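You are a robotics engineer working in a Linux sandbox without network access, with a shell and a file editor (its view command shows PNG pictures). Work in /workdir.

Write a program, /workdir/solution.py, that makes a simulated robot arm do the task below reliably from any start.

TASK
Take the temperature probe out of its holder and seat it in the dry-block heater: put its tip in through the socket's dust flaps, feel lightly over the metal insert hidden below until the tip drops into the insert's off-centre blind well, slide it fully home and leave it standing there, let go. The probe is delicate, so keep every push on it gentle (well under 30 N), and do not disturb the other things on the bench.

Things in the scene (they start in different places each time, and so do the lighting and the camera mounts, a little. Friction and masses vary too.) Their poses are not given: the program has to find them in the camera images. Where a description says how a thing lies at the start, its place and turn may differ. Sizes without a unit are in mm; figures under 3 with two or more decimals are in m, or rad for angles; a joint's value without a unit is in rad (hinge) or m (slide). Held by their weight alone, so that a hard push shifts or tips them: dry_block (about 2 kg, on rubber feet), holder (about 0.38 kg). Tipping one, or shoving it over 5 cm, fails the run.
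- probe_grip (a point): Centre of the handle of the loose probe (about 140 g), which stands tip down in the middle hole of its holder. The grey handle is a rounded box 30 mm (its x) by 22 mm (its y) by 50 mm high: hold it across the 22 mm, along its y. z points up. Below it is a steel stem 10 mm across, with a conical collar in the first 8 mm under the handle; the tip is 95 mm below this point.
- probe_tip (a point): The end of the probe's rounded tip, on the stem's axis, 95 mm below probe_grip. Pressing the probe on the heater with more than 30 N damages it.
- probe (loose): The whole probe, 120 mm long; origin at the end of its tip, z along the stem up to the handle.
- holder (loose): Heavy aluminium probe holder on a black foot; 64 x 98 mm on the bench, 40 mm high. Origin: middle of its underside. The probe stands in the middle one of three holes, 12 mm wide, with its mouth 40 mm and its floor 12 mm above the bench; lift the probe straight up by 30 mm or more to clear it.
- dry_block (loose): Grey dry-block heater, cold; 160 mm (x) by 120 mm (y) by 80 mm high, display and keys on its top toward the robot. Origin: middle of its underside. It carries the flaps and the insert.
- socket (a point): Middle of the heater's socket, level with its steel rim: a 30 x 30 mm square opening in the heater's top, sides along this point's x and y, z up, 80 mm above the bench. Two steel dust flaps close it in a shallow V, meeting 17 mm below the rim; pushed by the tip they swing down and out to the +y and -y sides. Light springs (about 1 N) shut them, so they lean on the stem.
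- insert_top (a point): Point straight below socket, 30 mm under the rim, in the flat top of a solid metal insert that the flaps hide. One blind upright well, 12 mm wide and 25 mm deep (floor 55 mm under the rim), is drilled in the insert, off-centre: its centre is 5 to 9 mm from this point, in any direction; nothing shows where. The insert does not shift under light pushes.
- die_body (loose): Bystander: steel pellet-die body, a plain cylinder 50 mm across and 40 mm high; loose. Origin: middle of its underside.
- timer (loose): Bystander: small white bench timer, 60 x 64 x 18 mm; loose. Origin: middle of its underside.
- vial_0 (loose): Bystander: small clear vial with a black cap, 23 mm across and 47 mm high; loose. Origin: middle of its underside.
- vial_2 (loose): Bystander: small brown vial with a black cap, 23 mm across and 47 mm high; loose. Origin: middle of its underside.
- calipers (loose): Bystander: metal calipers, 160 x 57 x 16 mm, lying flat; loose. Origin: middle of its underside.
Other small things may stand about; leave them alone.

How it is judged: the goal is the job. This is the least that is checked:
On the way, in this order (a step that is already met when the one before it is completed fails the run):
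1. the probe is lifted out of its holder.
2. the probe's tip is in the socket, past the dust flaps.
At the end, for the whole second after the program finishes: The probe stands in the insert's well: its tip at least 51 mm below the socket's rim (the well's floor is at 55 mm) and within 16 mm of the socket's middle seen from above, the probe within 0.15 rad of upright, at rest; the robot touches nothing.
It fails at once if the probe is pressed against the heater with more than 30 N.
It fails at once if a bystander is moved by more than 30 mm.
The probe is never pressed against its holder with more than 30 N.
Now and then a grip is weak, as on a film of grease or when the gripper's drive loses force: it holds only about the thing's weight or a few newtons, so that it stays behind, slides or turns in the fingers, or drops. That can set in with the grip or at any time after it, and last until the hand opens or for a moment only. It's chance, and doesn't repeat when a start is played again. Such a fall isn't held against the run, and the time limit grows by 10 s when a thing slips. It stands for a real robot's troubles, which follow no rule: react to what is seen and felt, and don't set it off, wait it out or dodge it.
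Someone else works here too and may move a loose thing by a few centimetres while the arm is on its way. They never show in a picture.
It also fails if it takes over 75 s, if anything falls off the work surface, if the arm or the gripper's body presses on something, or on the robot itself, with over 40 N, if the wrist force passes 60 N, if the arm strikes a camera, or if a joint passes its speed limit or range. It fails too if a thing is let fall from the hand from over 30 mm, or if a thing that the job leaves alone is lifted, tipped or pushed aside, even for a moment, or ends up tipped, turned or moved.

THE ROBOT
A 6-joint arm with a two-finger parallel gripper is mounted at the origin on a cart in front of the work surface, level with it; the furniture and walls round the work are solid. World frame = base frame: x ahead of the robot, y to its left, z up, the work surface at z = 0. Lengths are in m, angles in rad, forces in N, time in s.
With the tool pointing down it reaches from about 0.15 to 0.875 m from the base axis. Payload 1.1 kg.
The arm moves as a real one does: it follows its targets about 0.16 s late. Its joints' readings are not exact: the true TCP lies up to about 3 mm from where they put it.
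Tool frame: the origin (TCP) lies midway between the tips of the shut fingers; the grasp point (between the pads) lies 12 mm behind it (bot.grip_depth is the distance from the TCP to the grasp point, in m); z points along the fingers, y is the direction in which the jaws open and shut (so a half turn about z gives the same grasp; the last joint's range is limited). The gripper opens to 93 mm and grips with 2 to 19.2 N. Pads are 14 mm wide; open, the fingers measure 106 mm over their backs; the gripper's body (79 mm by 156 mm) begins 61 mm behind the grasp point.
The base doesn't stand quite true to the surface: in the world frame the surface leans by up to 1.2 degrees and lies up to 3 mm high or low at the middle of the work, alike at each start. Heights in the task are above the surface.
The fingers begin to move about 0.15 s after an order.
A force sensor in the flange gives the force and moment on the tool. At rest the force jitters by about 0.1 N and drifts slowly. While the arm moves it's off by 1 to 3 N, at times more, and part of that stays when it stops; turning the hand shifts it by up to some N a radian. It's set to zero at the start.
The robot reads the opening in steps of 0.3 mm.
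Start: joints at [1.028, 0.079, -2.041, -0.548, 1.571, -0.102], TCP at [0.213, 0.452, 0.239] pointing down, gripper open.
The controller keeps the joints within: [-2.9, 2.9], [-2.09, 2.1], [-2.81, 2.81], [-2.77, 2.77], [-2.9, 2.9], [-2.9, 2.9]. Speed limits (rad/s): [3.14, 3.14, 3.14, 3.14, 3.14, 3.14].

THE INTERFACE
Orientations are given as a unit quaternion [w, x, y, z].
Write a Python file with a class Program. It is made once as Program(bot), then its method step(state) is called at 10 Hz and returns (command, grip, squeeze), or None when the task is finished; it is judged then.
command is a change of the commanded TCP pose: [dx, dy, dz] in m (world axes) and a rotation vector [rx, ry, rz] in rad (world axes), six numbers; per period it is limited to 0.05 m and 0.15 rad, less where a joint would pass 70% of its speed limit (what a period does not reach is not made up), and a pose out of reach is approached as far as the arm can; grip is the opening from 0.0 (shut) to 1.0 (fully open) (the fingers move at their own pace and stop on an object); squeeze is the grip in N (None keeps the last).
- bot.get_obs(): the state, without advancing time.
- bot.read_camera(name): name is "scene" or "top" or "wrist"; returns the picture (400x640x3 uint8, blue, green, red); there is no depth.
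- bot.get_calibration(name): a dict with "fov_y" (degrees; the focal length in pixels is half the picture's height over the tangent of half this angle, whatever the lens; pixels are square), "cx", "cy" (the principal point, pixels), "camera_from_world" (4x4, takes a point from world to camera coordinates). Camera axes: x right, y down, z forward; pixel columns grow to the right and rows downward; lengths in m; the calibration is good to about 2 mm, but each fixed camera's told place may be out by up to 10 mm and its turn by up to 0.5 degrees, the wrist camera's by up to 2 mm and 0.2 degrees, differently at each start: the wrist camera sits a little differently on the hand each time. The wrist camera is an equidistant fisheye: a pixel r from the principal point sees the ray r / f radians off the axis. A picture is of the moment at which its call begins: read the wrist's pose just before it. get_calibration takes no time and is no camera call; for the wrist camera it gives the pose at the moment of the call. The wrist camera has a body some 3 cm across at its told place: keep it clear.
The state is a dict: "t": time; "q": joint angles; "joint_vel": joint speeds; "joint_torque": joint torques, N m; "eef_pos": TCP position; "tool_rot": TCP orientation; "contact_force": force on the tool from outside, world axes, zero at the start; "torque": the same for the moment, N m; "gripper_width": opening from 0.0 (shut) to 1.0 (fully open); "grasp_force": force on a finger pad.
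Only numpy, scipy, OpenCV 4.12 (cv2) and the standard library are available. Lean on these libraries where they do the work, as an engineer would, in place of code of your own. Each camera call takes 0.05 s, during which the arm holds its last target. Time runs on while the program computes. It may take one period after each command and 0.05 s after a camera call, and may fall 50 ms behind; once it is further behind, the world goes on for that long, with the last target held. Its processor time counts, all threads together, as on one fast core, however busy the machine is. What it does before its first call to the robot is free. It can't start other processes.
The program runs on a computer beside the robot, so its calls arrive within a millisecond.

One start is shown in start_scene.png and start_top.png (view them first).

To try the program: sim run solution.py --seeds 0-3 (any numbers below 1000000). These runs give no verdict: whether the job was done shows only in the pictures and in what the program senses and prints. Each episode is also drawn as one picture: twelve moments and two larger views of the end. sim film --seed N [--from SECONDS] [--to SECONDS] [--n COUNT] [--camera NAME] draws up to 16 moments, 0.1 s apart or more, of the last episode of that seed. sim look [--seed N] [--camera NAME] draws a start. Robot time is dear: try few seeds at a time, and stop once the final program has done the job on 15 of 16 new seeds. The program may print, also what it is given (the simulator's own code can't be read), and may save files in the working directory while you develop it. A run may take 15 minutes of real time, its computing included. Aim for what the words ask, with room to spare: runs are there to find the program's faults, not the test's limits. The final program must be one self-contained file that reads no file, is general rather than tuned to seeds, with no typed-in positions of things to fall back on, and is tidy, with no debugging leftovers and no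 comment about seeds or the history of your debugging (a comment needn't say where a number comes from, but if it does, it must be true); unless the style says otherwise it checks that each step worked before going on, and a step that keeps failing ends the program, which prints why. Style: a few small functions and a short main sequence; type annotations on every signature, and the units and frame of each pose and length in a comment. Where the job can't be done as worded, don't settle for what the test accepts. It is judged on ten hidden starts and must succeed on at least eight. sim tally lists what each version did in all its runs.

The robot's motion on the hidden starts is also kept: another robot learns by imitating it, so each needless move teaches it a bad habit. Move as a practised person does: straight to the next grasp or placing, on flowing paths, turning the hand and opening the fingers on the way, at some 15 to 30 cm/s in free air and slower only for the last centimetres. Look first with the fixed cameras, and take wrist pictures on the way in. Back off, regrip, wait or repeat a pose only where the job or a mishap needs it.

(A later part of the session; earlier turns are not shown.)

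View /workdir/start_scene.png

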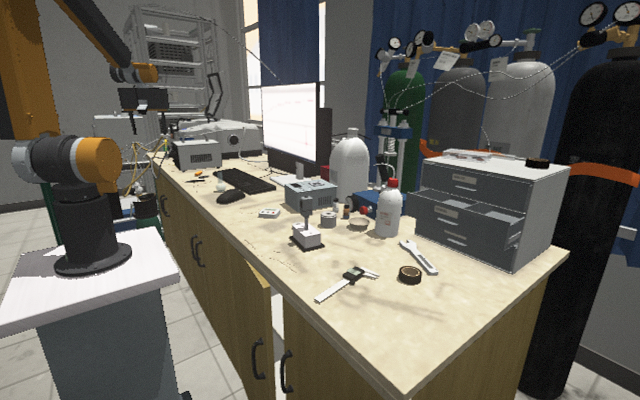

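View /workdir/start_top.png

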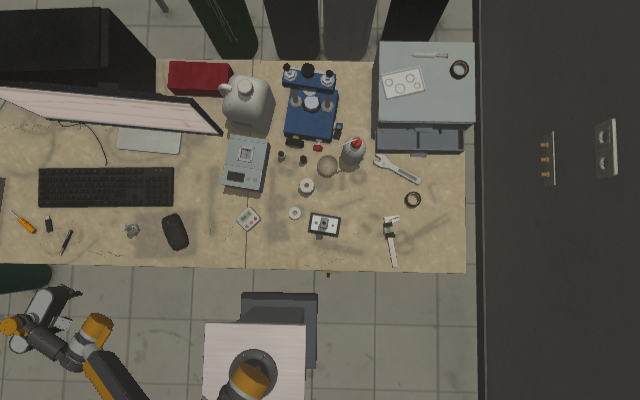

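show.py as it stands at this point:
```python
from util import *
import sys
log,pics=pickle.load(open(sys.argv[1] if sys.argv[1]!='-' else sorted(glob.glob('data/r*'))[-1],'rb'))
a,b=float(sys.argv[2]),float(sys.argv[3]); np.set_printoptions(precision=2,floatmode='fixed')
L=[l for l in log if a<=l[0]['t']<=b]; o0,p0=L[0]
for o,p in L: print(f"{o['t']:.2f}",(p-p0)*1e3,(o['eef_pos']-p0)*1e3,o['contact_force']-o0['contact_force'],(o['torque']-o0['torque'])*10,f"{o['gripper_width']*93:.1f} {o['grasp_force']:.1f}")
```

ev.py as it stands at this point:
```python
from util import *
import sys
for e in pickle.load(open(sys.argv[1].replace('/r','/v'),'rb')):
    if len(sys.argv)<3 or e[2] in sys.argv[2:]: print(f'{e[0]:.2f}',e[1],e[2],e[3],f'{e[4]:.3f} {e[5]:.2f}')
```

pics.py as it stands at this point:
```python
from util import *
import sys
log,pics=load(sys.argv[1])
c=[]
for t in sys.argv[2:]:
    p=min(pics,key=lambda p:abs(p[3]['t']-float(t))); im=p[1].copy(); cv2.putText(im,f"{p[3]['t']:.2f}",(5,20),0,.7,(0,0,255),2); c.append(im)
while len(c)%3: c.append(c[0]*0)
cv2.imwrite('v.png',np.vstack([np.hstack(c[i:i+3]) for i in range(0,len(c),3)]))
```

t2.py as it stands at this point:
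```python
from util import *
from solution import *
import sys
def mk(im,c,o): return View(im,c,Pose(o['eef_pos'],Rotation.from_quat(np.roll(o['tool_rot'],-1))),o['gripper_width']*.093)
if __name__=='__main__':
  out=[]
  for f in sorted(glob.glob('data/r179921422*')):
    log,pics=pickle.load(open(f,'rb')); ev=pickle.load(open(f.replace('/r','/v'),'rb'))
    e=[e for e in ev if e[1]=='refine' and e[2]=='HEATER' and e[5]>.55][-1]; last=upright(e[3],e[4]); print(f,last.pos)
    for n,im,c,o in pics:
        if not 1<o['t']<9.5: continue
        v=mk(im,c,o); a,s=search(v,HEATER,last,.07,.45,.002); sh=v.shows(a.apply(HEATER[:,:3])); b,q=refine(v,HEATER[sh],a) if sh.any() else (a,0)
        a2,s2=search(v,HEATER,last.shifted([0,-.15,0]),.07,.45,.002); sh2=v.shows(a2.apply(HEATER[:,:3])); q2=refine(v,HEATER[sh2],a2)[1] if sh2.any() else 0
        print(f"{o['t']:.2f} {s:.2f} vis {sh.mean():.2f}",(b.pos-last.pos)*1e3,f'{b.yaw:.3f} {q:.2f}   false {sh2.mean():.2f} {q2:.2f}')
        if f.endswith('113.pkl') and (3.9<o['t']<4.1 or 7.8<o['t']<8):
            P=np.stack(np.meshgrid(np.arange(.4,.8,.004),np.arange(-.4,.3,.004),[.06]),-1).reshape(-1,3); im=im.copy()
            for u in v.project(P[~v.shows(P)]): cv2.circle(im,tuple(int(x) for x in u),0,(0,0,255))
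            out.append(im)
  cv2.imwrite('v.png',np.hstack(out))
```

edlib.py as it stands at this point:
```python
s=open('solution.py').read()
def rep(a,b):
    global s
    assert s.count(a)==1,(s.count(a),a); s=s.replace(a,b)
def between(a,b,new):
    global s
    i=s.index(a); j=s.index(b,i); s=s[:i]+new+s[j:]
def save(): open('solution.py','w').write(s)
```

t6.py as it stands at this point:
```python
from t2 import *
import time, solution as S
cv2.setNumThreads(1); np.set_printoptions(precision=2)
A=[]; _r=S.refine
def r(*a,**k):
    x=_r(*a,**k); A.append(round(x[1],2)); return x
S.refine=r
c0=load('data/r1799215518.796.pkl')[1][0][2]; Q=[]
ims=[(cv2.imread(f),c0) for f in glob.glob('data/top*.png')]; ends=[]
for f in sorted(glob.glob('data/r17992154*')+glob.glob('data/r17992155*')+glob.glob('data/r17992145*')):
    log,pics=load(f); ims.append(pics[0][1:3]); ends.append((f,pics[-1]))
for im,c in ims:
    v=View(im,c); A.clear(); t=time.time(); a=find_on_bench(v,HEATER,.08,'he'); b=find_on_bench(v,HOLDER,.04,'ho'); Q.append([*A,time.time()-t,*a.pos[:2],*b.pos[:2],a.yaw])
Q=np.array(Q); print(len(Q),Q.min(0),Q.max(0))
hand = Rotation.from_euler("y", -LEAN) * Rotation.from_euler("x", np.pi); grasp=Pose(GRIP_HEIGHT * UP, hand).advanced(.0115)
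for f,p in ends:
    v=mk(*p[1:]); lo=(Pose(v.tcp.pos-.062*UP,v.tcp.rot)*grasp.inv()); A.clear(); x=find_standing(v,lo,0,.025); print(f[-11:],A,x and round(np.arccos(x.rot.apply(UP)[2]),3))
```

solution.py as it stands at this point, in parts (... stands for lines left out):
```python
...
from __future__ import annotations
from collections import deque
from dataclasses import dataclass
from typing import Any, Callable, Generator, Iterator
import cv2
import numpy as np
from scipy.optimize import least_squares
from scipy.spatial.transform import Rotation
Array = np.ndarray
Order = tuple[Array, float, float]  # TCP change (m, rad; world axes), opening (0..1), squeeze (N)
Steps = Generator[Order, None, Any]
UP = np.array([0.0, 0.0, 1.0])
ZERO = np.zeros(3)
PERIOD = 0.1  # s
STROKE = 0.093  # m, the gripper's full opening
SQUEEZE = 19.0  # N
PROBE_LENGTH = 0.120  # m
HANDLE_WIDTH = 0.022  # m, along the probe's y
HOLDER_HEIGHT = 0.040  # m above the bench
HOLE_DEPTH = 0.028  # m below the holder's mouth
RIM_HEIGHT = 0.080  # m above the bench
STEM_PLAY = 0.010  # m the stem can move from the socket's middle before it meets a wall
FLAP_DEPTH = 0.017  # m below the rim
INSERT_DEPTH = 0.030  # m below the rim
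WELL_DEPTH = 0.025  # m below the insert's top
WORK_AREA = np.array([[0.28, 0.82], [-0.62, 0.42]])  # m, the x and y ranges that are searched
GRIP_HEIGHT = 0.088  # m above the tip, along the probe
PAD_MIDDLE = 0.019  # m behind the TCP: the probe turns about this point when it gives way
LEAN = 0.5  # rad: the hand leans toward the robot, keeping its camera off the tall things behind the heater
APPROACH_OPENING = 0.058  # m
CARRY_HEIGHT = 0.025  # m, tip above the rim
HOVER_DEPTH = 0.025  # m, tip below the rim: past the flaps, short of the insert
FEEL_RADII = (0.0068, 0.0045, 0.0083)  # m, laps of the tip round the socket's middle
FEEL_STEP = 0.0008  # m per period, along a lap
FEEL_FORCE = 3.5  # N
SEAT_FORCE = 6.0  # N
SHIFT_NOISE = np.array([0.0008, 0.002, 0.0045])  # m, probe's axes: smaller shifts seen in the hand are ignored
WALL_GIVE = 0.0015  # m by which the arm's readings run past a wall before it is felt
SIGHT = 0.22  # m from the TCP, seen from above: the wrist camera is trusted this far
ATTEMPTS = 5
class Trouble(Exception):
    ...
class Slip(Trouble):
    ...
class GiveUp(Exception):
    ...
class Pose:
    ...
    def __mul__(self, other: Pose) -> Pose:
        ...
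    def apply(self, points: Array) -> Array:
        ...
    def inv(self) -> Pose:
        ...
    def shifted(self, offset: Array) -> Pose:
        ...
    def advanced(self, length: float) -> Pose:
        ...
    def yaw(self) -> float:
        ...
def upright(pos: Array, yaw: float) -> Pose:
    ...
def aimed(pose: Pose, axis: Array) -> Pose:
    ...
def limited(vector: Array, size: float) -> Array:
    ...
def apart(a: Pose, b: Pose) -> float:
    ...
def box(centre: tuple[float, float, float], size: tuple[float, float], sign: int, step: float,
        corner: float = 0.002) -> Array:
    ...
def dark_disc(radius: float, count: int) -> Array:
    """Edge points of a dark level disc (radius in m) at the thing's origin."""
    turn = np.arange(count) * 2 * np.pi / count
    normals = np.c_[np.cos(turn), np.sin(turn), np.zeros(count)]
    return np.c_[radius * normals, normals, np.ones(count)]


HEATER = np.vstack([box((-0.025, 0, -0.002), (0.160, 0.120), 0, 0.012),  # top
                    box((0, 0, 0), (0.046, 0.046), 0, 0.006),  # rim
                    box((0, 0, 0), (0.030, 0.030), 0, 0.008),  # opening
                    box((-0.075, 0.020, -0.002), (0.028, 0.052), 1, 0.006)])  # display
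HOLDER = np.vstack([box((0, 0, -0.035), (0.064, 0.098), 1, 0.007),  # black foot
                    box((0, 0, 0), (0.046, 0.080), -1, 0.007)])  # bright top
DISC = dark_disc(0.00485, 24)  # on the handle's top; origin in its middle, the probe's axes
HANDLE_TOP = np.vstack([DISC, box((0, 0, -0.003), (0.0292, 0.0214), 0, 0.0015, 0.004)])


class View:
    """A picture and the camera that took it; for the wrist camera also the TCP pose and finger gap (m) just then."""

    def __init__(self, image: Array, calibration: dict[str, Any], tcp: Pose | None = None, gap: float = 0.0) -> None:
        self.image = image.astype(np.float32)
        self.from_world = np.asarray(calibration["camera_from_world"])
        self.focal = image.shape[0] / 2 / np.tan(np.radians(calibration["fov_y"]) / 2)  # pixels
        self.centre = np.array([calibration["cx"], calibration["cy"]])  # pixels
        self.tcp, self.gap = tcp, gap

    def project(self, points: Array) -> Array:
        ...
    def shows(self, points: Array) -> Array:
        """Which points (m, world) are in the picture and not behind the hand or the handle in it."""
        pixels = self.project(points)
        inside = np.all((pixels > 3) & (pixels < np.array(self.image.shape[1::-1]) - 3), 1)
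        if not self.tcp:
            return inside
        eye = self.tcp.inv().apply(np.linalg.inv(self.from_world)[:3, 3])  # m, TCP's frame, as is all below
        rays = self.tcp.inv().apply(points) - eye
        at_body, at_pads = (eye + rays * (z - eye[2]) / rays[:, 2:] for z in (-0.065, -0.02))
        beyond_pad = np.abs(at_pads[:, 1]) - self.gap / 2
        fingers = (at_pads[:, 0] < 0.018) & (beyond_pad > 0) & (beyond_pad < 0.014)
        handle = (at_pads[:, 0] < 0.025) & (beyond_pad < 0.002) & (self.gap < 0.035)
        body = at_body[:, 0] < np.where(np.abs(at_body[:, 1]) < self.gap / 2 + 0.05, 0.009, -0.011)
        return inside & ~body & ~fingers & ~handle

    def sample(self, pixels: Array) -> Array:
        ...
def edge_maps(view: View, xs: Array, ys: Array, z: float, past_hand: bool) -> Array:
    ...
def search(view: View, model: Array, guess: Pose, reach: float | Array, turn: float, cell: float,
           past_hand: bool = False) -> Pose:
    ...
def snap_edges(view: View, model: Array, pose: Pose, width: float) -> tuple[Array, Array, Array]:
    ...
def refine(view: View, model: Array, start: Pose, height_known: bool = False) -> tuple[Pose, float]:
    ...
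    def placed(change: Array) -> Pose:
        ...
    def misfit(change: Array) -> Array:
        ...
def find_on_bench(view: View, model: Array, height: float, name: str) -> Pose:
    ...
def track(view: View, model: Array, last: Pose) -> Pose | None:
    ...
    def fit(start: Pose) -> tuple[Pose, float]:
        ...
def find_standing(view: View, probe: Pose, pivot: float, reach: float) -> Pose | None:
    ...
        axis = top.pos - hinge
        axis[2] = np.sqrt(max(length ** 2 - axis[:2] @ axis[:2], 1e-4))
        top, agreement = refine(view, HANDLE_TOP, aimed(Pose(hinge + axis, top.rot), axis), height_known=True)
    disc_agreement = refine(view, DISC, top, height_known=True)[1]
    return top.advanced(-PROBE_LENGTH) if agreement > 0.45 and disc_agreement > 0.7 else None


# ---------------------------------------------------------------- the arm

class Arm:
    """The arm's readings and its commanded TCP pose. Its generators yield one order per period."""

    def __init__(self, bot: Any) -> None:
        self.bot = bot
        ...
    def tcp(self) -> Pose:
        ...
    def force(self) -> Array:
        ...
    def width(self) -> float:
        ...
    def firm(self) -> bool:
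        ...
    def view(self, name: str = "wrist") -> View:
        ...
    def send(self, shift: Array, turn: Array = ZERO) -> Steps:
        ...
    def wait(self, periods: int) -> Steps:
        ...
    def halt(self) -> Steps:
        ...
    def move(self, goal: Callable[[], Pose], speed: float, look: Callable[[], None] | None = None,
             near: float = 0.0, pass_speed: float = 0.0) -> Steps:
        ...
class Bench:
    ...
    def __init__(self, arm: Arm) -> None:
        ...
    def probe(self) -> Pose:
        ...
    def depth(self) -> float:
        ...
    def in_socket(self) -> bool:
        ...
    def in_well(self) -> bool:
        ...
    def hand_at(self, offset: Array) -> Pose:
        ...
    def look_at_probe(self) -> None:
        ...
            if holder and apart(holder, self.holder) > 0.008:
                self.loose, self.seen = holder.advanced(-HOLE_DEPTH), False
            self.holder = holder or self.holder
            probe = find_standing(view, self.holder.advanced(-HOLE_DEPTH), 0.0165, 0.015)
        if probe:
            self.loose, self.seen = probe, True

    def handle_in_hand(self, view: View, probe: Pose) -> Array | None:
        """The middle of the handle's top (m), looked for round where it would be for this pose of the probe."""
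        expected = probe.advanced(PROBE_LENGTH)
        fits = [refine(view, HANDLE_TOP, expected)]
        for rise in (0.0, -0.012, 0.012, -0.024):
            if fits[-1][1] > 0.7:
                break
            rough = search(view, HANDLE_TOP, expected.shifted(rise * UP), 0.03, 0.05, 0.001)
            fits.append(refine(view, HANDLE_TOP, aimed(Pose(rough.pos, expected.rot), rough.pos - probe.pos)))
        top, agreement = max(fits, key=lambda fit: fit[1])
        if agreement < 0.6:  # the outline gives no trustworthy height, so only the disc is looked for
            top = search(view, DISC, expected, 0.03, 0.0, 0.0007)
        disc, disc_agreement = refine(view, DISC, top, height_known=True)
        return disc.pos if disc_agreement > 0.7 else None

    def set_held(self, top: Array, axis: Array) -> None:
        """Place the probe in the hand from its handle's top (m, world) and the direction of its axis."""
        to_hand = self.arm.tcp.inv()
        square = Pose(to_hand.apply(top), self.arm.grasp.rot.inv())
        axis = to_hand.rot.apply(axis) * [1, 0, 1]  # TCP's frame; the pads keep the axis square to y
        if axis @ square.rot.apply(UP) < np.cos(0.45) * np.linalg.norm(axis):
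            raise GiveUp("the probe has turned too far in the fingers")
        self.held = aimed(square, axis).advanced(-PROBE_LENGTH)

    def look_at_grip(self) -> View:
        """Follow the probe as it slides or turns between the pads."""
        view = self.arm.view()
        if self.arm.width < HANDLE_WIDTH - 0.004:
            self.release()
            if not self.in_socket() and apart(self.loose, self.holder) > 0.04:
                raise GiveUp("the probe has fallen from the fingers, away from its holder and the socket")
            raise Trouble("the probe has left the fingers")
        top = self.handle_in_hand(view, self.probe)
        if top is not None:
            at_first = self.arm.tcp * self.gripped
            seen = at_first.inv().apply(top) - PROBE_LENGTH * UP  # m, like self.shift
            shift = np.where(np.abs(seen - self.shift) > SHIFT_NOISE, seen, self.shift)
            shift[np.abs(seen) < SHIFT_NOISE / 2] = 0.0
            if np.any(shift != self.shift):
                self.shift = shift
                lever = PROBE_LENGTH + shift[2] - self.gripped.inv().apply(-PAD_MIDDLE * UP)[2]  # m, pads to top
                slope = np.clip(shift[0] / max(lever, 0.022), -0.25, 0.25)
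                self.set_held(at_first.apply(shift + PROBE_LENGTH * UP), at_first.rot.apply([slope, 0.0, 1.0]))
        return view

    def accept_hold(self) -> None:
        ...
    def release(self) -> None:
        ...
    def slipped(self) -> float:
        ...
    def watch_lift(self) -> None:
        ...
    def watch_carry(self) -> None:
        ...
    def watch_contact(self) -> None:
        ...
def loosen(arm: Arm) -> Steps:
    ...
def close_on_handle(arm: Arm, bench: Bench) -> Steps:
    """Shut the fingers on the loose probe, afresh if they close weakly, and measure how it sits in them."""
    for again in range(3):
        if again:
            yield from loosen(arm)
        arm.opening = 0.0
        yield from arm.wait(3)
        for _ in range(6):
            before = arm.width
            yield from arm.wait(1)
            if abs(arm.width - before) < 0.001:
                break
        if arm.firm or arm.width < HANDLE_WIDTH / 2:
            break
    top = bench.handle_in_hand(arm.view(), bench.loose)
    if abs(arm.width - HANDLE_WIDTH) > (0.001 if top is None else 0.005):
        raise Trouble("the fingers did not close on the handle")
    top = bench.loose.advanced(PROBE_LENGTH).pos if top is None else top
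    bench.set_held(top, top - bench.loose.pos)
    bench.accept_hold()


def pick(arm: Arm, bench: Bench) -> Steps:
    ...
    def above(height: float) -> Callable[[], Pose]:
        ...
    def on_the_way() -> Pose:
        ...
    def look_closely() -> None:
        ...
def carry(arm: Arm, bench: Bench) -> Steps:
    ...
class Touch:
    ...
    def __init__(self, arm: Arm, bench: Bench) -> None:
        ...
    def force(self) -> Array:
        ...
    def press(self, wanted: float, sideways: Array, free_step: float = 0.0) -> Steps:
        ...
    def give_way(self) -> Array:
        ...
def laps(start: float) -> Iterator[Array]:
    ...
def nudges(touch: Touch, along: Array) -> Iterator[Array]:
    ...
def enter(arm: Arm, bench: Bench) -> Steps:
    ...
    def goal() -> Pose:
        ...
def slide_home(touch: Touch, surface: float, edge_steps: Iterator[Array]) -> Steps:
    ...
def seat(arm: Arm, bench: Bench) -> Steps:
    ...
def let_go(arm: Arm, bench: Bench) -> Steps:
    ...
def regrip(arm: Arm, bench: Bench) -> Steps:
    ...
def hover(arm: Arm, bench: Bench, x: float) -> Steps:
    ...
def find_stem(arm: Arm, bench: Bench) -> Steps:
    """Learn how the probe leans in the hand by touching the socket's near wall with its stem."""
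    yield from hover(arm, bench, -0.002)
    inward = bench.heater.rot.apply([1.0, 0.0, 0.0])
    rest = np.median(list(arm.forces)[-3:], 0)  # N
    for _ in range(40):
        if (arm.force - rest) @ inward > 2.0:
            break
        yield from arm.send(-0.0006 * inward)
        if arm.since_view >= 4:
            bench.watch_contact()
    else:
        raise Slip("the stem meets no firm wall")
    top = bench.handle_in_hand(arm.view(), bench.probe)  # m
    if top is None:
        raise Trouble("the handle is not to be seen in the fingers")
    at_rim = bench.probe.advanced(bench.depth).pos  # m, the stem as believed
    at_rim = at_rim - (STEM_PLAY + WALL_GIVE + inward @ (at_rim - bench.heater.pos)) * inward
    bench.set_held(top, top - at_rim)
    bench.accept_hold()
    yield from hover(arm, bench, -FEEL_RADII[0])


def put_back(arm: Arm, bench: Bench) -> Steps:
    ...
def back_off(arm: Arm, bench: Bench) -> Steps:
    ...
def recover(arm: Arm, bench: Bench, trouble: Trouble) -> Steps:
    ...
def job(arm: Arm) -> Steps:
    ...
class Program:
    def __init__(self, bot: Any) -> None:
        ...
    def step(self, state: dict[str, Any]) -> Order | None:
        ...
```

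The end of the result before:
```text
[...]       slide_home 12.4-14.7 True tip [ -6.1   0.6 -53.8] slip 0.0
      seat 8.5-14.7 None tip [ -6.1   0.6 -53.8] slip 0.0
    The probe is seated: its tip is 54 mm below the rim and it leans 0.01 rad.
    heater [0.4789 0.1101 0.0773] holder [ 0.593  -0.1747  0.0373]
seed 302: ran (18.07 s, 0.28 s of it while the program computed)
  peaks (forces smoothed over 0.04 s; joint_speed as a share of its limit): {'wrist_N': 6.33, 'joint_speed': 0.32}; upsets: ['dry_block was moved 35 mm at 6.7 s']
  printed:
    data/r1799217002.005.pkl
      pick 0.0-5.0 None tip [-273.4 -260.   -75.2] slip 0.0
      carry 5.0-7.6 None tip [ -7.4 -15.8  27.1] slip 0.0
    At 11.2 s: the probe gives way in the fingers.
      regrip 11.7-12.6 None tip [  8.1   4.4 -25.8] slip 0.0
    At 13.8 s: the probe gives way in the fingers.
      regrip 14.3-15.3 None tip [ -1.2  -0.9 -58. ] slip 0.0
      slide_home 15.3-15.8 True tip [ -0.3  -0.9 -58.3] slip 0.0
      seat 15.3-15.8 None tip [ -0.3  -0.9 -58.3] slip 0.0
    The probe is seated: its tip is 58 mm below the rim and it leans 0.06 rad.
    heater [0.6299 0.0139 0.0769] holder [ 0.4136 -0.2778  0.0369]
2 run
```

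```bash
cd /workdir; f=data/r1799217002.005.pkl; python3 show.py $f 8 14.4; python3 ev.py $f | awk '$1>3.4 && $1<16' | grep -v 'search'; python3 pics.py $f 4.3 5 5.7 8.5 10.2 11.2 12.6 13.8 15.3
```

View /workdir/v.png

```text
8.07 [0.00 0.00 0.00] [-2.02 -1.20 14.92] [0.00 0.00 0.00] [0.00 0.00 0.00] 21.9 19.0
8.18 [ 0.84  0.29 -5.93] [-1.18 -0.74  9.29] [-1.04 -0.08  0.06] [-0.00 -0.06  0.10] 21.9 19.0
8.32 [  1.68   0.58 -11.87] [-0.27 -0.09  1.15] [-0.04  0.31 -0.15] [0.04 0.21 0.02] 21.9 19.0
8.43 [  2.52   0.86 -17.80] [ 0.68  0.22 -2.76] [0.14 0.95 0.82] [-0.13  0.06  0.02] 21.9 19.0
8.53 [  3.25   1.07 -23.49] [ 1.47  0.56 -8.32] [-0.01  0.71 -0.07] [-0.03  0.12 -0.09] 21.9 19.0
8.68 [  3.25   1.07 -23.87] [  2.32   0.95 -16.50] [-0.09  0.14  1.17] [-0.08  0.06 -0.00] 21.9 19.0
8.78 [  3.25   1.07 -24.49] [  3.15   1.12 -20.10] [-0.99  0.26  0.59] [-0.04 -0.28  0.00] 21.9 19.0
8.88 [  3.25   1.07 -25.10] [  3.17   1.23 -23.02] [-0.29 -0.14  0.19] [-0.10  0.08  0.12] 21.9 19.0
8.97 [  3.25   1.07 -25.64] [  3.31   1.25 -23.72] [0.05 0.47 0.34] [-0.09  0.00 -0.06] 21.9 19.0
9.12 [  3.25   1.07 -26.16] [  3.40   1.23 -24.35] [-0.46  0.48  0.56] [-0.05 -0.11  0.02] 21.9 19.0
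9.22 [  3.25   1.07 -26.76] [  3.41   1.23 -24.77] [-0.30  0.63  0.30] [-0.11 -0.18 -0.03] 21.9 19.0
9.32 [  3.25   1.07 -27.34] [  3.40   1.21 -25.35] [-0.64  0.43  0.20] [-0.08 -0.25  0.08] 21.9 19.0
9.43 [  3.25   1.07 -27.85] [  3.39   1.19 -25.95] [-0.25  0.65  0.51] [-0.06 -0.06  0.04] 21.9 19.0
9.57 [  3.25   1.07 -28.46] [  3.36   1.21 -26.80] [0.07 0.18 0.18] [-0.11 -0.13  0.01] 21.9 19.0
9.68 [  3.25   1.07 -29.01] [  3.36   1.22 -27.20] [-0.05  0.48  0.29] [0.04 0.04 0.09] 21.9 19.0
9.78 [  3.25   1.07 -29.62] [  3.35   1.23 -27.74] [0.06 0.43 0.00] [ 0.08 -0.10  0.07] 21.9 19.0
9.88 [  3.25   1.07 -30.19] [  3.32   1.23 -28.36] [-0.01  0.40 -0.01] [-0.06  0.01  0.03] 21.9 19.0
10.03 [  3.25   1.07 -30.68] [  3.32   1.22 -29.12] [-0.44  0.81  0.52] [-0.17  0.05  0.05] 21.9 19.0
10.12 [  3.25   1.07 -31.25] [  3.32   1.22 -29.56] [0.01 0.45 0.44] [-0.02 -0.00  0.01] 21.9 19.0
10.22 [  3.25   1.07 -31.79] [  3.31   1.23 -30.06] [-0.27  0.48  0.50] [0.02 0.01 0.04] 21.9 19.0
10.32 [  3.25   1.07 -32.31] [  3.30   1.22 -30.61] [-0.41  0.20  0.67] [-0.01  0.03  0.09] 21.9 19.0
10.47 [  3.25   1.07 -32.76] [  3.56   1.22 -30.95] [-0.32  0.73  1.20] [-0.01 -0.20  0.03] 21.9 19.0
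10.57 [  3.25   1.07 -33.17] [  3.71   1.18 -31.04] [-0.60  0.64  1.84] [ 0.00 -0.75  0.08] 21.9 19.0
10.68 [  3.25   1.13 -32.99] [  3.87   1.20 -31.18] [-0.76  0.58  3.44] [ 0.02 -1.25  0.19] 21.9 19.0
10.78 [  3.16   1.93 -32.86] [  4.04   1.19 -31.26] [-0.78  0.28  4.18] [ 0.12 -1.90  0.18] 21.9 19.0
10.93 [  2.99   2.71 -32.74] [  4.06   1.20 -31.32] [-0.96 -0.12  4.73] [-0.63 -2.24 -0.12] 21.9 19.0
11.03 [  2.72   3.46 -32.65] [  4.06   1.49 -31.30] [-0.64 -0.45  4.90] [-1.88 -2.92 -0.59] 21.9 19.0
11.12 [  2.37   4.18 -32.61] [  4.04   2.13 -31.29] [-0.30 -0.32  4.75] [-2.25 -3.72 -0.66] 21.9 19.0
11.22 [  3.98   2.88 -31.32] [  3.98   2.88 -31.32] [-0.27 -0.73  5.12] [-2.63 -4.56 -0.75] 21.9 19.0
11.38 [  3.98   2.88 -31.32] [  3.74   3.54 -31.46] [ 0.48 -1.98  6.69] [-4.30 -7.25 -1.25] 21.9 19.0
11.47 [  3.98   2.88 -31.32] [  3.82   3.54 -31.49] [ 0.24 -1.57  7.34] [-4.15 -7.32 -1.24] 21.9 19.0
11.57 [  3.98   2.88 -31.32] [  4.01   3.52 -31.46] [ 0.06 -1.64  7.32] [-4.06 -6.39 -1.27] 21.9 19.0
11.68 [  4.20   3.42 -32.62] [  4.05   3.53 -31.49] [ 0.13 -1.45  7.38] [-3.97 -6.18 -1.17] 21.9 19.0
11.82 [  4.20   3.42 -32.62] [  4.08   3.51 -31.46] [-0.18 -1.51  7.16] [-3.96 -5.98 -1.23] 21.9 19.0
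11.93 [  4.20   3.42 -32.62] [  4.13   3.51 -31.45] [-0.16 -1.52  6.55] [-3.70 -5.24 -1.23] 21.9 19.0
12.03 [  4.20   3.42 -32.62] [  4.19   3.53 -31.44] [-0.58 -1.59  7.02] [-3.78 -4.88 -1.06] 21.9 19.0
12.18 [  4.20   3.42 -32.62] [  4.22   3.52 -31.47] [-0.79 -1.50  6.96] [-3.67 -4.58 -1.10] 21.9 19.0
12.28 [  4.20   3.42 -32.62] [  3.74   4.04 -32.61] [-0.42  0.07  2.00] [-0.15 -1.21  0.06] 27.9 0.0
12.38 [  4.20   3.42 -32.62] [  3.56   4.30 -33.54] [-0.22  2.54  2.29] [ 2.94 -1.84  1.47] 26.8 0.5
12.47 [  4.20   3.42 -32.62] [  3.55   4.17 -33.63] [-0.72  0.98  1.69] [-0.13 -0.91  0.02] 22.2 18.6
12.57 [  1.65   4.19 -32.62] [  3.57   4.14 -33.57] [-0.36  0.26  1.19] [-0.34 -0.40  0.01] 22.2 18.6
12.72 [ -0.16   3.32 -32.62] [  3.78   4.12 -33.20] [-0.23  0.40  0.24] [-0.13  0.16 -0.04] 22.2 18.6
12.82 [ -1.96   2.46 -32.62] [  2.91   4.20 -32.58] [ 0.14 -0.21  0.42] [-0.25 -0.14  0.10] 22.2 18.6
12.93 [ -3.76   1.59 -32.62] [  0.67   4.43 -33.26] [-0.17  0.62  0.53] [-0.23 -0.10 -0.03] 22.2 18.6
13.03 [ -5.56   0.73 -32.62] [ -0.93   3.88 -33.53] [0.16 1.10 1.26] [ 0.28 -1.66  0.17] 22.2 18.5
13.12 [ -7.37  -0.14 -32.62] [ -2.79   2.71 -33.50] [0.36 0.35 0.80] [ 0.26 -0.91  0.19] 21.9 19.0
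13.22 [ -8.32  -0.59 -32.62] [ -4.77   1.65 -33.32] [-0.08  0.36  0.63] [ 0.19 -0.19  0.22] 21.9 19.0
13.32 [ -8.32  -0.59 -32.62] [ -6.59   0.67 -33.09] [-0.04  0.90  0.14] [0.22 0.23 0.11] 21.9 19.0
13.43 [ -8.32  -0.59 -32.62] [ -7.75  -0.04 -32.70] [0.28 0.77 0.34] [0.10 0.24 0.20] 21.9 19.0
13.53 [ -8.32  -0.59 -32.62] [ -8.15  -0.37 -32.47] [-0.03  0.63  0.20] [0.16 0.16 0.06] 21.9 19.0
13.62 [ -8.32  -0.59 -32.62] [ -8.22  -0.41 -32.37] [0.20 0.67 0.03] [0.05 0.15 0.01] 21.9 19.0
13.72 [ -8.92  -0.61 -32.62] [ -8.23  -0.43 -32.32] [ 0.02  0.59 -0.39] [-0.01  0.21  0.05] 21.9 19.0
13.82 [ -8.27  -0.41 -32.29] [ -8.27  -0.41 -32.29] [ 0.12  0.53 -0.28] [-0.02  0.22  0.02] 21.9 19.0
13.97 [ -8.27  -0.41 -32.29] [ -8.64  -0.42 -32.20] [-0.12  0.61  0.28] [-0.07  0.13  0.04] 21.9 19.0
14.07 [ -8.27  -0.41 -32.29] [ -8.63  -0.42 -32.09] [-0.31  0.86 -0.07] [-0.02  0.33 -0.03] 21.9 19.0
14.18 [ -8.27  -0.41 -32.29] [ -8.66  -0.45 -32.17] [-0.10  0.63  0.39] [-0.04  0.10 -0.02] 21.9 19.0
14.28 [ -8.64  -0.42 -32.27] [ -8.70  -0.42 -32.27] [-0.05  0.67 -0.05] [-0.07  0.10  0.05] 21.9 19.0
3.58 refine other [ 0.4139 -0.2772  0.0366] 0.296 0.88
3.58 refine HANDLE_TOP [ 0.4105 -0.2684  0.1282] 0.532 0.97
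3.58 refine HANDLE_TOP [ 0.4105 -0.2684  0.1281] 0.533 0.97
3.58 refine other [ 0.4104 -0.2684  0.1281] -0.010 1.00
3.92 refine other [ 0.4137 -0.2776  0.037 ] 0.294 0.83
3.92 refine HANDLE_TOP [ 0.4105 -0.2687  0.1286] 0.522 0.86
3.92 refine HANDLE_TOP [ 0.4105 -0.2687  0.1286] 0.522 0.86
3.92 refine other [ 0.4104 -0.2688  0.1286] -0.054 1.00
4.28 refine other [ 0.4136 -0.2778  0.0369] 0.294 0.72
4.28 refine other [ 0.4136 -0.2778  0.0369] 0.294 0.71
4.28 refine HANDLE_TOP [ 0.4103 -0.2689  0.1285] 0.540 0.81
4.28 refine HANDLE_TOP [ 0.4103 -0.2689  0.1285] 0.541 0.80
4.28 refine other [ 0.4103 -0.2691  0.1285] 0.019 1.00
5.03 refine HANDLE_TOP [ 0.4104 -0.2699  0.1243] 0.530 0.89
5.03 refine other [ 0.4104 -0.2699  0.1243] 0.535 1.00
5.38 refine HANDLE_TOP [ 0.4099 -0.2693  0.1407] 0.538 0.91
5.38 refine other [ 0.4099 -0.2694  0.1407] 0.538 1.00
5.72 refine HANDLE_TOP [ 0.4079 -0.265   0.1875] 0.537 0.84
5.72 refine other [ 0.4078 -0.265   0.1875] 0.543 0.88
6.08 refine HANDLE_TOP [ 0.4297 -0.2403  0.2228] 0.418 0.74
6.08 refine other [ 0.4298 -0.2403  0.2228] 0.411 1.00
6.42 refine HANDLE_TOP [ 0.4817 -0.1907  0.2273] 0.285 0.78
6.42 refine other [ 0.4819 -0.1908  0.2273] -0.200 1.00
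6.78 refine HANDLE_TOP [ 0.5365 -0.14    0.2222] 0.197 0.86
6.78 refine other [ 0.5362 -0.14    0.2222] 0.198 1.00
6.78 refine other [ 0.6778 -0.0037  0.0791] 0.040 0.18
6.78 refine other [0.6317 0.012  0.0809] 0.037 0.81
7.12 refine HANDLE_TOP [ 0.5817 -0.0814  0.2235] 0.093 0.78
7.12 refine other [ 0.5814 -0.0814  0.2235] 0.095 0.79
7.12 refine other [0.6311 0.0133 0.0793] 0.038 0.78
7.12 refine other [0.6311 0.0133 0.0794] 0.038 0.78
7.47 refine HANDLE_TOP [ 0.6141 -0.0205  0.2262] 0.020 0.92
7.47 refine other [ 0.6139 -0.0205  0.2262] 0.020 1.00
7.47 refine other [0.6303 0.0138 0.0789] 0.032 0.93
7.83 refine HANDLE_TOP [0.629  0.0094 0.2219] -0.000 0.81
7.83 refine other [0.6289 0.0094 0.2219] 0.007 0.96
7.83 refine other [0.63   0.0142 0.0771] 0.033 0.91
8.18 refine HANDLE_TOP [0.6325 0.0123 0.205 ] 0.003 0.85
8.18 refine other [0.6322 0.0124 0.205 ] 0.003 0.96
8.18 refine other [0.6299 0.0139 0.0773] 0.034 0.87
8.53 refine HANDLE_TOP [0.6351 0.0136 0.1874] 0.004 0.84
8.53 refine other [0.6348 0.0136 0.1874] 0.010 0.88
8.53 refine other [0.6299 0.0139 0.0769] 0.035 0.96
8.97 refine HANDLE_TOP [0.637  0.0143 0.172 ] 0.003 0.82
8.97 refine other [0.6367 0.0143 0.172 ] 0.004 0.96
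9.43 refine HANDLE_TOP [0.6371 0.0143 0.1698] -0.000 0.88
9.43 refine other [0.6368 0.0143 0.1698] 0.001 0.96
9.88 refine HANDLE_TOP [0.6371 0.0143 0.1675] -0.003 0.88
9.88 refine other [0.6367 0.0143 0.1675] -0.002 1.00
10.32 refine HANDLE_TOP [0.6371 0.0143 0.1652] 0.001 0.91
10.32 refine other [0.6367 0.0143 0.1652] 0.010 1.00
10.78 refine HANDLE_TOP [0.6376 0.0149 0.1702] -0.009 0.68
10.78 refine HANDLE_TOP [0.6377 0.0142 0.1641] 0.000 0.70
10.78 refine other [0.6374 0.0142 0.1641] 0.000 0.96
11.22 refine HANDLE_TOP [0.6374 0.0164 0.1692] -0.007 0.86
11.22 refine other [0.6374 0.0164 0.1692] -0.445 1.00
11.68 refine HANDLE_TOP [0.6375 0.0171 0.1694] -0.001 0.73
11.68 refine other [0.6375 0.0171 0.1694] 0.005 1.00
12.03 refine HANDLE_TOP [0.6377 0.0171 0.1694] -0.005 0.76
12.03 refine other [0.6378 0.0171 0.1694] -0.391 0.96
12.57 refine HANDLE_TOP [0.6385 0.0177 0.1706] 0.056 0.35
12.57 refine HANDLE_TOP [0.6409 0.0187 0.1711] 0.035 0.77
12.57 refine other [0.641  0.0185 0.1711] -0.641 1.00
13.82 refine HANDLE_TOP [0.628  0.0128 0.1664] 0.007 0.64
13.82 refine HANDLE_TOP [0.628  0.0127 0.1663] 0.000 0.64
13.82 refine HANDLE_TOP [0.6279 0.0127 0.1662] 0.002 0.66
13.82 refine HANDLE_TOP [0.6268 0.015  0.1796] -0.045 0.51
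13.82 refine HANDLE_TOP [0.627  0.0126 0.1571] -0.012 0.59
13.82 refine other [0.6277 0.0127 0.1662] 0.009 0.88
14.28 refine HANDLE_TOP [0.6278 0.0129 0.1678] -0.010 0.76
14.28 refine other [0.6273 0.0128 0.1678] 0.005 0.92
14.62 refine HANDLE_TOP [0.6278 0.0127 0.167 ] -0.013 0.73
14.62 refine other [0.6275 0.0127 0.167 ] -0.012 0.88
15.28 refine HANDLE_TOP [0.6281 0.0128 0.1603] 0.053 0.54
15.28 refine HANDLE_TOP [0.6239 0.0157 0.1599] -0.027 0.50
15.28 refine HANDLE_TOP [0.6256 0.0128 0.1389] 0.024 0.81
15.28 refine other [0.6249 0.013  0.1389] 0.035 0.92
15.72 refine HANDLE_TOP [0.6256 0.0128 0.1378] 0.027 0.86
15.72 refine other [0.6253 0.0129 0.1378] 0.037 1.00
15.78 refine HANDLE_TOP [0.626  0.0129 0.1384] 0.032 0.86
15.78 refine other [0.6254 0.013  0.1384] 0.021 1.00
```

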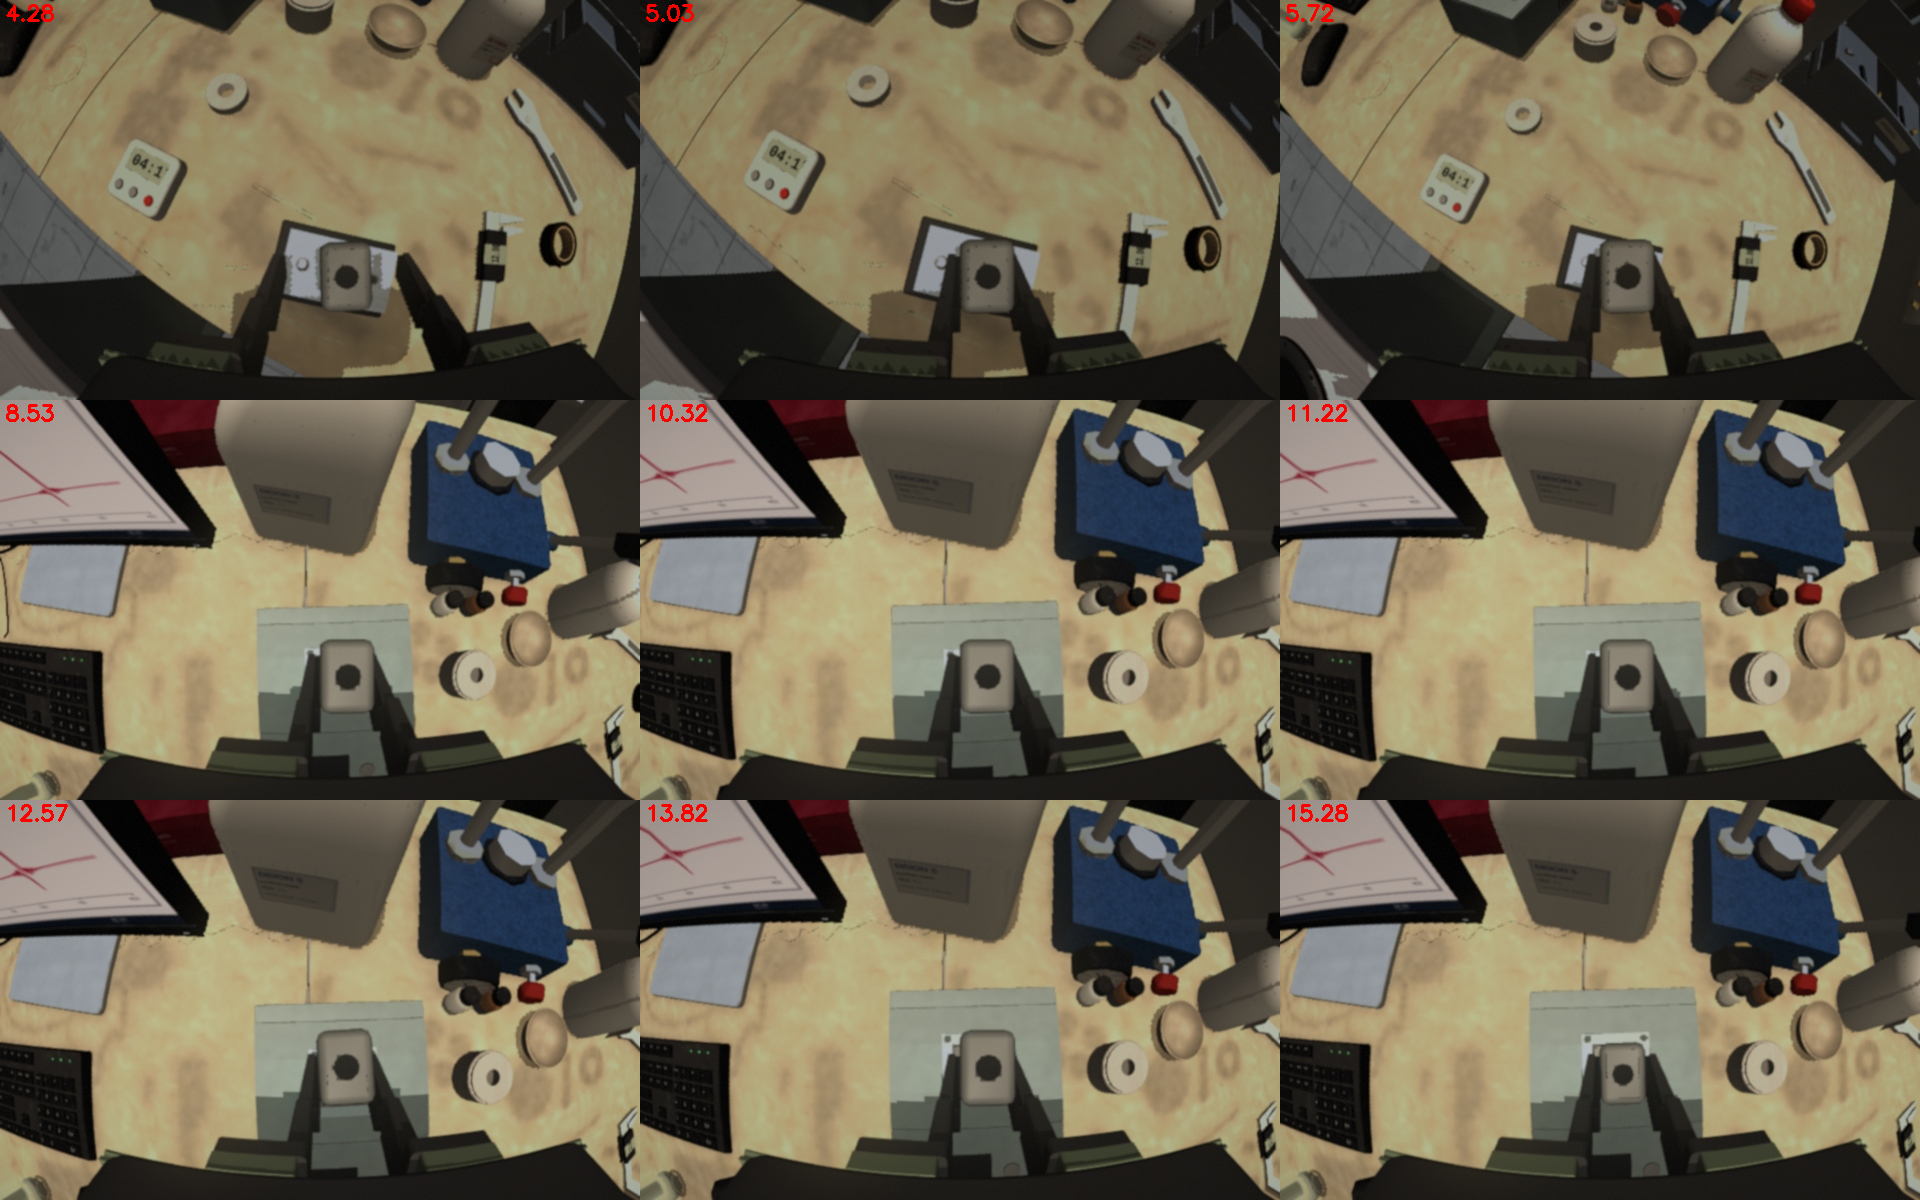

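```bash
cd /workdir; cat > t7.py <<'E'
from t2 import *
np.set_printoptions(precision=1,linewidth=250,floatmode='fixed')
hand = Rotation.from_euler("y", -LEAN) * Rotation.from_euler("x", np.pi); grasp=Pose(GRIP_HEIGHT * UP, hand).advanced(.0115)
B=box((0,0,-.003),(.0292,.0210),-1,.001,.004); SIDES=B[(B[:,4]!=0)&(B[:,0]<.006)]
D=dark_disc(.00485,48)
def discz(v,a):
    d=refine(v,D,a,True)[0]; e,ac,f=snap_edges(v,D,d,2.0); g=np.sum((e-v.project(d.apply(D[:,:3])))*ac,1)
    dia=(g[:24]+g[24:])[f[:24]&f[24:]]; px=np.linalg.norm(v.project(d.apply(D[0,:3]))-v.project(d.apply(D[24,:3])))
    eye=np.linalg.inv(v.from_world)[:3,3]; r=np.linalg.norm(eye-d.pos); s=1+np.quantile(dia,.3)/px
    return eye+(d.pos-eye)/s
R=[]
for f in sorted(glob.glob('data/r17992144*')+glob.glob('data/r17992145*')+glob.glob('data/r17992150*')+glob.glob('data/r179921547*')+glob.glob('data/r17992155*')+glob.glob('data/r17992162*')+glob.glob('data/r17992163*')+glob.glob('data/r1799217*')):
    log,pics=load(f); A=[]
    for n,im,c,o in pics:
        if not 4<o['t']<12.1 or o['gripper_width']>.3: continue
        v=mk(im,c,o); nom=(v.tcp*grasp.inv()).advanced(.12); a,q=refine(v,HANDLE_TOP,nom); st=Pose(a.pos,nom.rot)
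        A.append([nom.inv().apply(p)[2]*1e3 for p in (a.pos,refine(v,np.vstack([DISC,SIDES]),st)[0].pos,refine(v,SIDES,st)[0].pos,discz(v,a))])
    if not A: continue
    A=np.array(A); R.append(np.abs(A-A[0]).max(0)); print(f[-11:],np.median(A,0),R[-1],A.std(0))
R=np.array(R); print(R.mean(0),R.max(0))
E
python3 t7.py
```

```text
481.126.pkl [ 1.8  3.0  3.2 -1.0] [1.5 0.5 1.4 0.4] [0.6 0.2 0.4 0.2]
533.972.pkl [3.4 5.2 5.2 2.8] [1.6 0.6 1.0 2.7] [0.6 0.2 0.4 0.8]
533.973.pkl [5.6 7.4 7.9 2.8] [0.8 0.4 0.8 0.7] [0.2 0.2 0.3 0.3]
533.990.pkl [1.2 2.7 2.7 1.5] [1.5 0.7 1.2 1.7] [0.6 0.3 0.5 0.7]
534.066.pkl [ 1.1  1.7  1.8 -0.9] [2.2 0.9 1.6 1.5] [0.6 0.3 0.4 0.7]
579.346.pkl [ 2.7  4.9  5.0 -0.5] [1.5 0.6 1.6 0.7] [0.8 0.2 0.6 0.2]
015.950.pkl [-3.0 -2.5 -2.4 -4.1] [3.1 1.9 4.3 3.4] [1.0 0.5 0.9 0.8]
016.028.pkl [4.6 5.5 5.8 0.9] [0.8 0.7 0.9 0.7] [0.3 0.2 0.2 0.2]
476.290.pkl [-3.1 -1.8 -1.7 -2.0] [4.3 3.2 3.7 3.0] [1.7 1.2 1.3 1.0]
476.304.pkl [-2.9 -1.5 -1.0 -3.6] [2.9 1.5 2.0 1.2] [1.1 0.4 0.6 0.5]
476.364.pkl [-1.8 -0.2  0.3 -3.8] [1.8 1.9 4.3 2.5] [0.5 0.5 1.1 0.9]
476.441.pkl [-2.6 -1.2 -1.5 -0.5] [5.7 0.6 3.9 2.2] [2.0 0.2 1.0 0.6]
515.936.pkl [-3.3 -1.4 -1.1 -3.5] [0.8 1.2 1.6 3.0] [0.4 0.4 0.5 1.0]
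516.465.pkl [-0.9 -8.9 -0.3 -2.6] [ 9.7 19.5 13.1  1.7] [2.3 8.0 3.9 0.7]
536.722.pkl [-5.5 -3.7 -3.4 -5.9] [3.1 1.9 1.6 2.2] [0.6 0.4 0.3 0.5]
546.264.pkl [-3.3 -1.8 -1.8 -3.1] [4.9 1.2 2.8 1.7] [1.1 0.4 0.7 0.9]
552.851.pkl [ 1.9 -2.2  0.5 -4.1] [ 5.3 12.4  6.4  1.0] [1.4 3.2 1.6 0.5]
579.330.pkl [-2.0 -1.3 -0.1 -6.2] [3.7 2.9 1.9 2.1] [0.7 0.6 0.4 0.4]
587.831.pkl [ 0.3  1.6  1.9 -2.7] [1.2 0.7 2.6 0.9] [0.4 0.2 0.5 0.4]
271.595.pkl [-0.1  1.5  2.0 -1.5] [1.2 0.8 1.7 0.8] [0.6 0.4 0.6 0.3]
315.174.pkl [ 1.0  2.4  2.8 -2.0] [0.5 0.3 1.2 0.7] [0.1 0.1 0.3 0.3]
002.005.pkl [-4.0 -2.1 -2.5 -1.4] [5.9 1.0 6.2 2.7] [2.3 0.4 1.8 0.9]
002.011.pkl [ 0.0 -0.1  0.1 -2.0] [1.4 0.7 0.7 1.4] [0.5 0.2 0.3 0.4]
[2.8 2.4 2.9 1.7] [ 9.7 19.5 13.1  3.4]
```

```bash
cd /workdir; python3 - <<'E'
from edlib import *
rep("dark_disc(0.00485, 24)","dark_disc(0.0048, 40)")
rep("np.vstack([DISC, box(","np.vstack([DISC[::2], box(")
rep('''        self.focal =''','''        self.eye = np.linalg.inv(self.from_world)[:3, 3]  # m, the camera's place
        self.focal =''')
rep("self.tcp.inv().apply(np.linalg.inv(self.from_world)[:3, 3])","self.tcp.inv().apply(self.eye)")
between("    def handle_in_hand","    def set_held","")
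import edlib
edlib.s=edlib.s.replace("self.handle_in_hand(","find_handle(").replace("bench.handle_in_hand(","find_handle(")
rep('''# ---------------------------------------------------------------- the arm''','''def measure_disc(view: View, start: Pose) -> Array | None:
    """The middle (m) of the disc near start. Its range comes from its narrower diameters, as shadows only widen it."""
    disc, agreement = refine(view, DISC, start)
    if agreement < 0.7:
        return None
    pixels = view.project(disc.apply(DISC[:, :3]))
    edges, across, found = snap_edges(view, DISC, disc, 2.0)
    excess = np.sum((edges - pixels) * across, 1).reshape(2, -1).sum(0)  # pixels, one per diameter
    diameters = np.linalg.norm(np.subtract(*pixels.reshape(2, -1, 2)), axis=1)  # pixels
    whole = found.reshape(2, -1).all(0)
    scale = 1 + np.quantile((excess / diameters)[whole], 0.3) if whole.any() else 1.0
    return view.eye + (disc.pos - view.eye) / scale


def find_handle(view: View, probe: Pose) -> Array | None:
    """The middle (m) of the handle's top, looked for round where it would be for this pose of the probe."""
    expected = probe.advanced(PROBE_LENGTH)
    top = measure_disc(view, expected)
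    for rise in (0.0, -0.02):  # m
        if top is None:
            rough = search(view, HANDLE_TOP, expected.shifted(rise * UP), 0.03, 0.05, 0.001)
            top = measure_disc(view, aimed(Pose(rough.pos, expected.rot), rough.pos - probe.pos))
    return top


# ---------------------------------------------------------------- the arm''')
save()
E
cat > t8.py <<'E'
from t2 import *
np.set_printoptions(precision=1,linewidth=250,floatmode='fixed')
hand = Rotation.from_euler("y", -LEAN) * Rotation.from_euler("x", np.pi); grasp=Pose(GRIP_HEIGHT * UP, hand).advanced(.0115)
for f in sorted(glob.glob('data/r17992145*')+glob.glob('data/r17992150*')+glob.glob('data/r179921547*')+glob.glob('data/r17992155*')+glob.glob('data/r17992162*')+glob.glob('data/r17992163*')+glob.glob('data/r17992166*')+glob.glob('data/r17992167*')+glob.glob('data/r1799217*')):
    log,pics=load(f); A=[]; T=[]; miss=0
    for n,im,c,o in pics:
        if not 4<o['t'] or o['gripper_width']>.3: continue
        v=mk(im,c,o); p=v.tcp*grasp.inv(); x=find_handle(v,p)
        if x is None: miss+=1
        else: A.append(p.advanced(.12).inv().apply(x)*1e3); T.append(o['t'])
    if not A: continue
    A=np.array(A); k=np.array(T)<11; print(f[-11:],A[0],np.abs(A[k]-A[0]).max(0),np.abs(A-A[0]).max(0),'miss',miss)
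E
python3 t8.py; OMP_NUM_THREADS=1 python3 t6.py | cut -c1-70
```

```text
533.972.pkl [-0.5  0.7  4.2] [0.6 0.4 2.2] [0.6 0.4 2.2] miss 0
533.973.pkl [-0.5 -0.5  4.0] [0.4 0.2 0.6] [0.4 0.2 0.6] miss 0
533.990.pkl [-0.4 -0.6  3.4] [0.2 0.2 2.0] [0.2 0.2 2.0] miss 0
534.066.pkl [ 0.1 -0.2  0.5] [0.1 0.2 1.6] [0.4 0.2 1.6] miss 0
579.346.pkl [ 0.2 -0.6  0.8] [0.1 0.1 0.5] [0.1 0.1 0.5] miss 0
015.950.pkl [-1.3 -1.9 -0.6] [0.1 0.2 3.5] [0.3 0.2 3.5] miss 0
016.028.pkl [-0.1 -0.3  2.4] [0.3 0.2 0.6] [0.6 0.2 0.6] miss 0
476.290.pkl [ 0.2 -1.2 -1.2] [0.1 0.4 2.7] [0.7 0.5 2.7] miss 0
476.304.pkl [-0.5 -0.5 -2.9] [0.2 0.1 1.2] [0.2 0.1 1.2] miss 0
476.364.pkl [-0.1 -0.0 -2.3] [0.2 0.3 2.4] [0.2 0.3 2.4] miss 0
476.441.pkl [-0.1 -0.1  0.2] [0.2 0.2 2.2] [0.2 0.2 2.2] miss 0
515.936.pkl [-0.3  0.3 -2.6] [0.1 0.2 3.3] [0.1 0.2 3.3] miss 0
516.465.pkl [-0.3 -2.4 -0.7] [0.2 0.2 1.4] [0.3 0.2 2.1] miss 0
536.722.pkl [-0.0 -1.1 -3.0] [0.8 0.5 2.5] [0.8 0.5 2.5] miss 0
546.264.pkl [-0.3 -0.0 -1.5] [0.2 0.2 1.8] [0.2 0.2 1.8] miss 0
552.851.pkl [-0.1 -2.5 -3.0] [0.2 0.1 0.8] [0.2 0.1 0.9] miss 0
579.330.pkl [-0.2 -0.5 -3.3] [1.5 0.2 2.0] [1.6 0.2 2.0] miss 0
587.831.pkl [-0.1 -0.8 -1.3] [0.1 0.1 0.9] [0.2 0.1 0.9] miss 0
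271.595.pkl [-0.0 -0.5 -0.2] [0.1 0.1 0.5] [0.2 0.1 0.7] miss 0
315.174.pkl [-0.0  0.8 -0.9] [0.0 0.2 0.5] [0.1 0.2 0.5] miss 0
629.498.pkl [-0.1 -0.5 -1.8] [0.2 0.2 1.0] [0.6 0.2 4.2] miss 0
689.091.pkl [-0.4 -0.5 -2.6] [0.3 0.7 0.7] [3.6 1.1 3.9] miss 0
779.839.pkl [-0.8  0.2 -2.0] [0.3 0.1 1.5] [ 6.7  1.4 32.0] miss 0
779.842.pkl [-0.1  0.1 -2.0] [0.2 0.3 2.2] [ 6.5  1.5 31.2] miss 0
002.005.pkl [-0.3 -0.3 -0.6] [0.1 0.4 3.0] [ 3.6  0.9 26.4] miss 0
002.011.pkl [ 0.2  0.2 -0.2] [0.1 0.1 1.1] [0.1 0.1 1.1] miss 0
41 [ 0.75  0.91  0.21  0.48 -0.04  0.4  -0.42 -0.31] [ 0.93  1.    0.3
533.972.pkl [0.64, 0.64, 1.0] 0.09
533.973.pkl [0.53, 0.51, 1.0] 0.005
533.990.pkl [0.64, 0.67, 0.9] 0.01
534.066.pkl [0.71, 0.69, 1.0] 0.008
579.346.pkl [0.63, 0.64, 1.0] 0.007
476.290.pkl [0.66, 0.67, 1.0] 0.088
476.304.pkl [0.57, 0.57, 1.0] 0.09
476.364.pkl [0.87, 0.86, 1.0] 0.115
476.441.pkl [0.83, 0.83, 1.0] 0.114
515.936.pkl [0.81, 0.83, 1.0] 0.114
516.465.pkl [0.66, 0.64, 1.0] 0.011
518.796.pkl [0.27, 0.27, 0.0] None
536.722.pkl [0.54, 0.53, 1.0] 0.014
546.264.pkl [0.9, 0.91, 1.0] 0.101
552.851.pkl [0.79, 0.77, 1.0] 0.126
579.330.pkl [0.87, 0.89, 1.0] 0.054
587.831.pkl [0.67, 0.7, 1.0] 0.009
```

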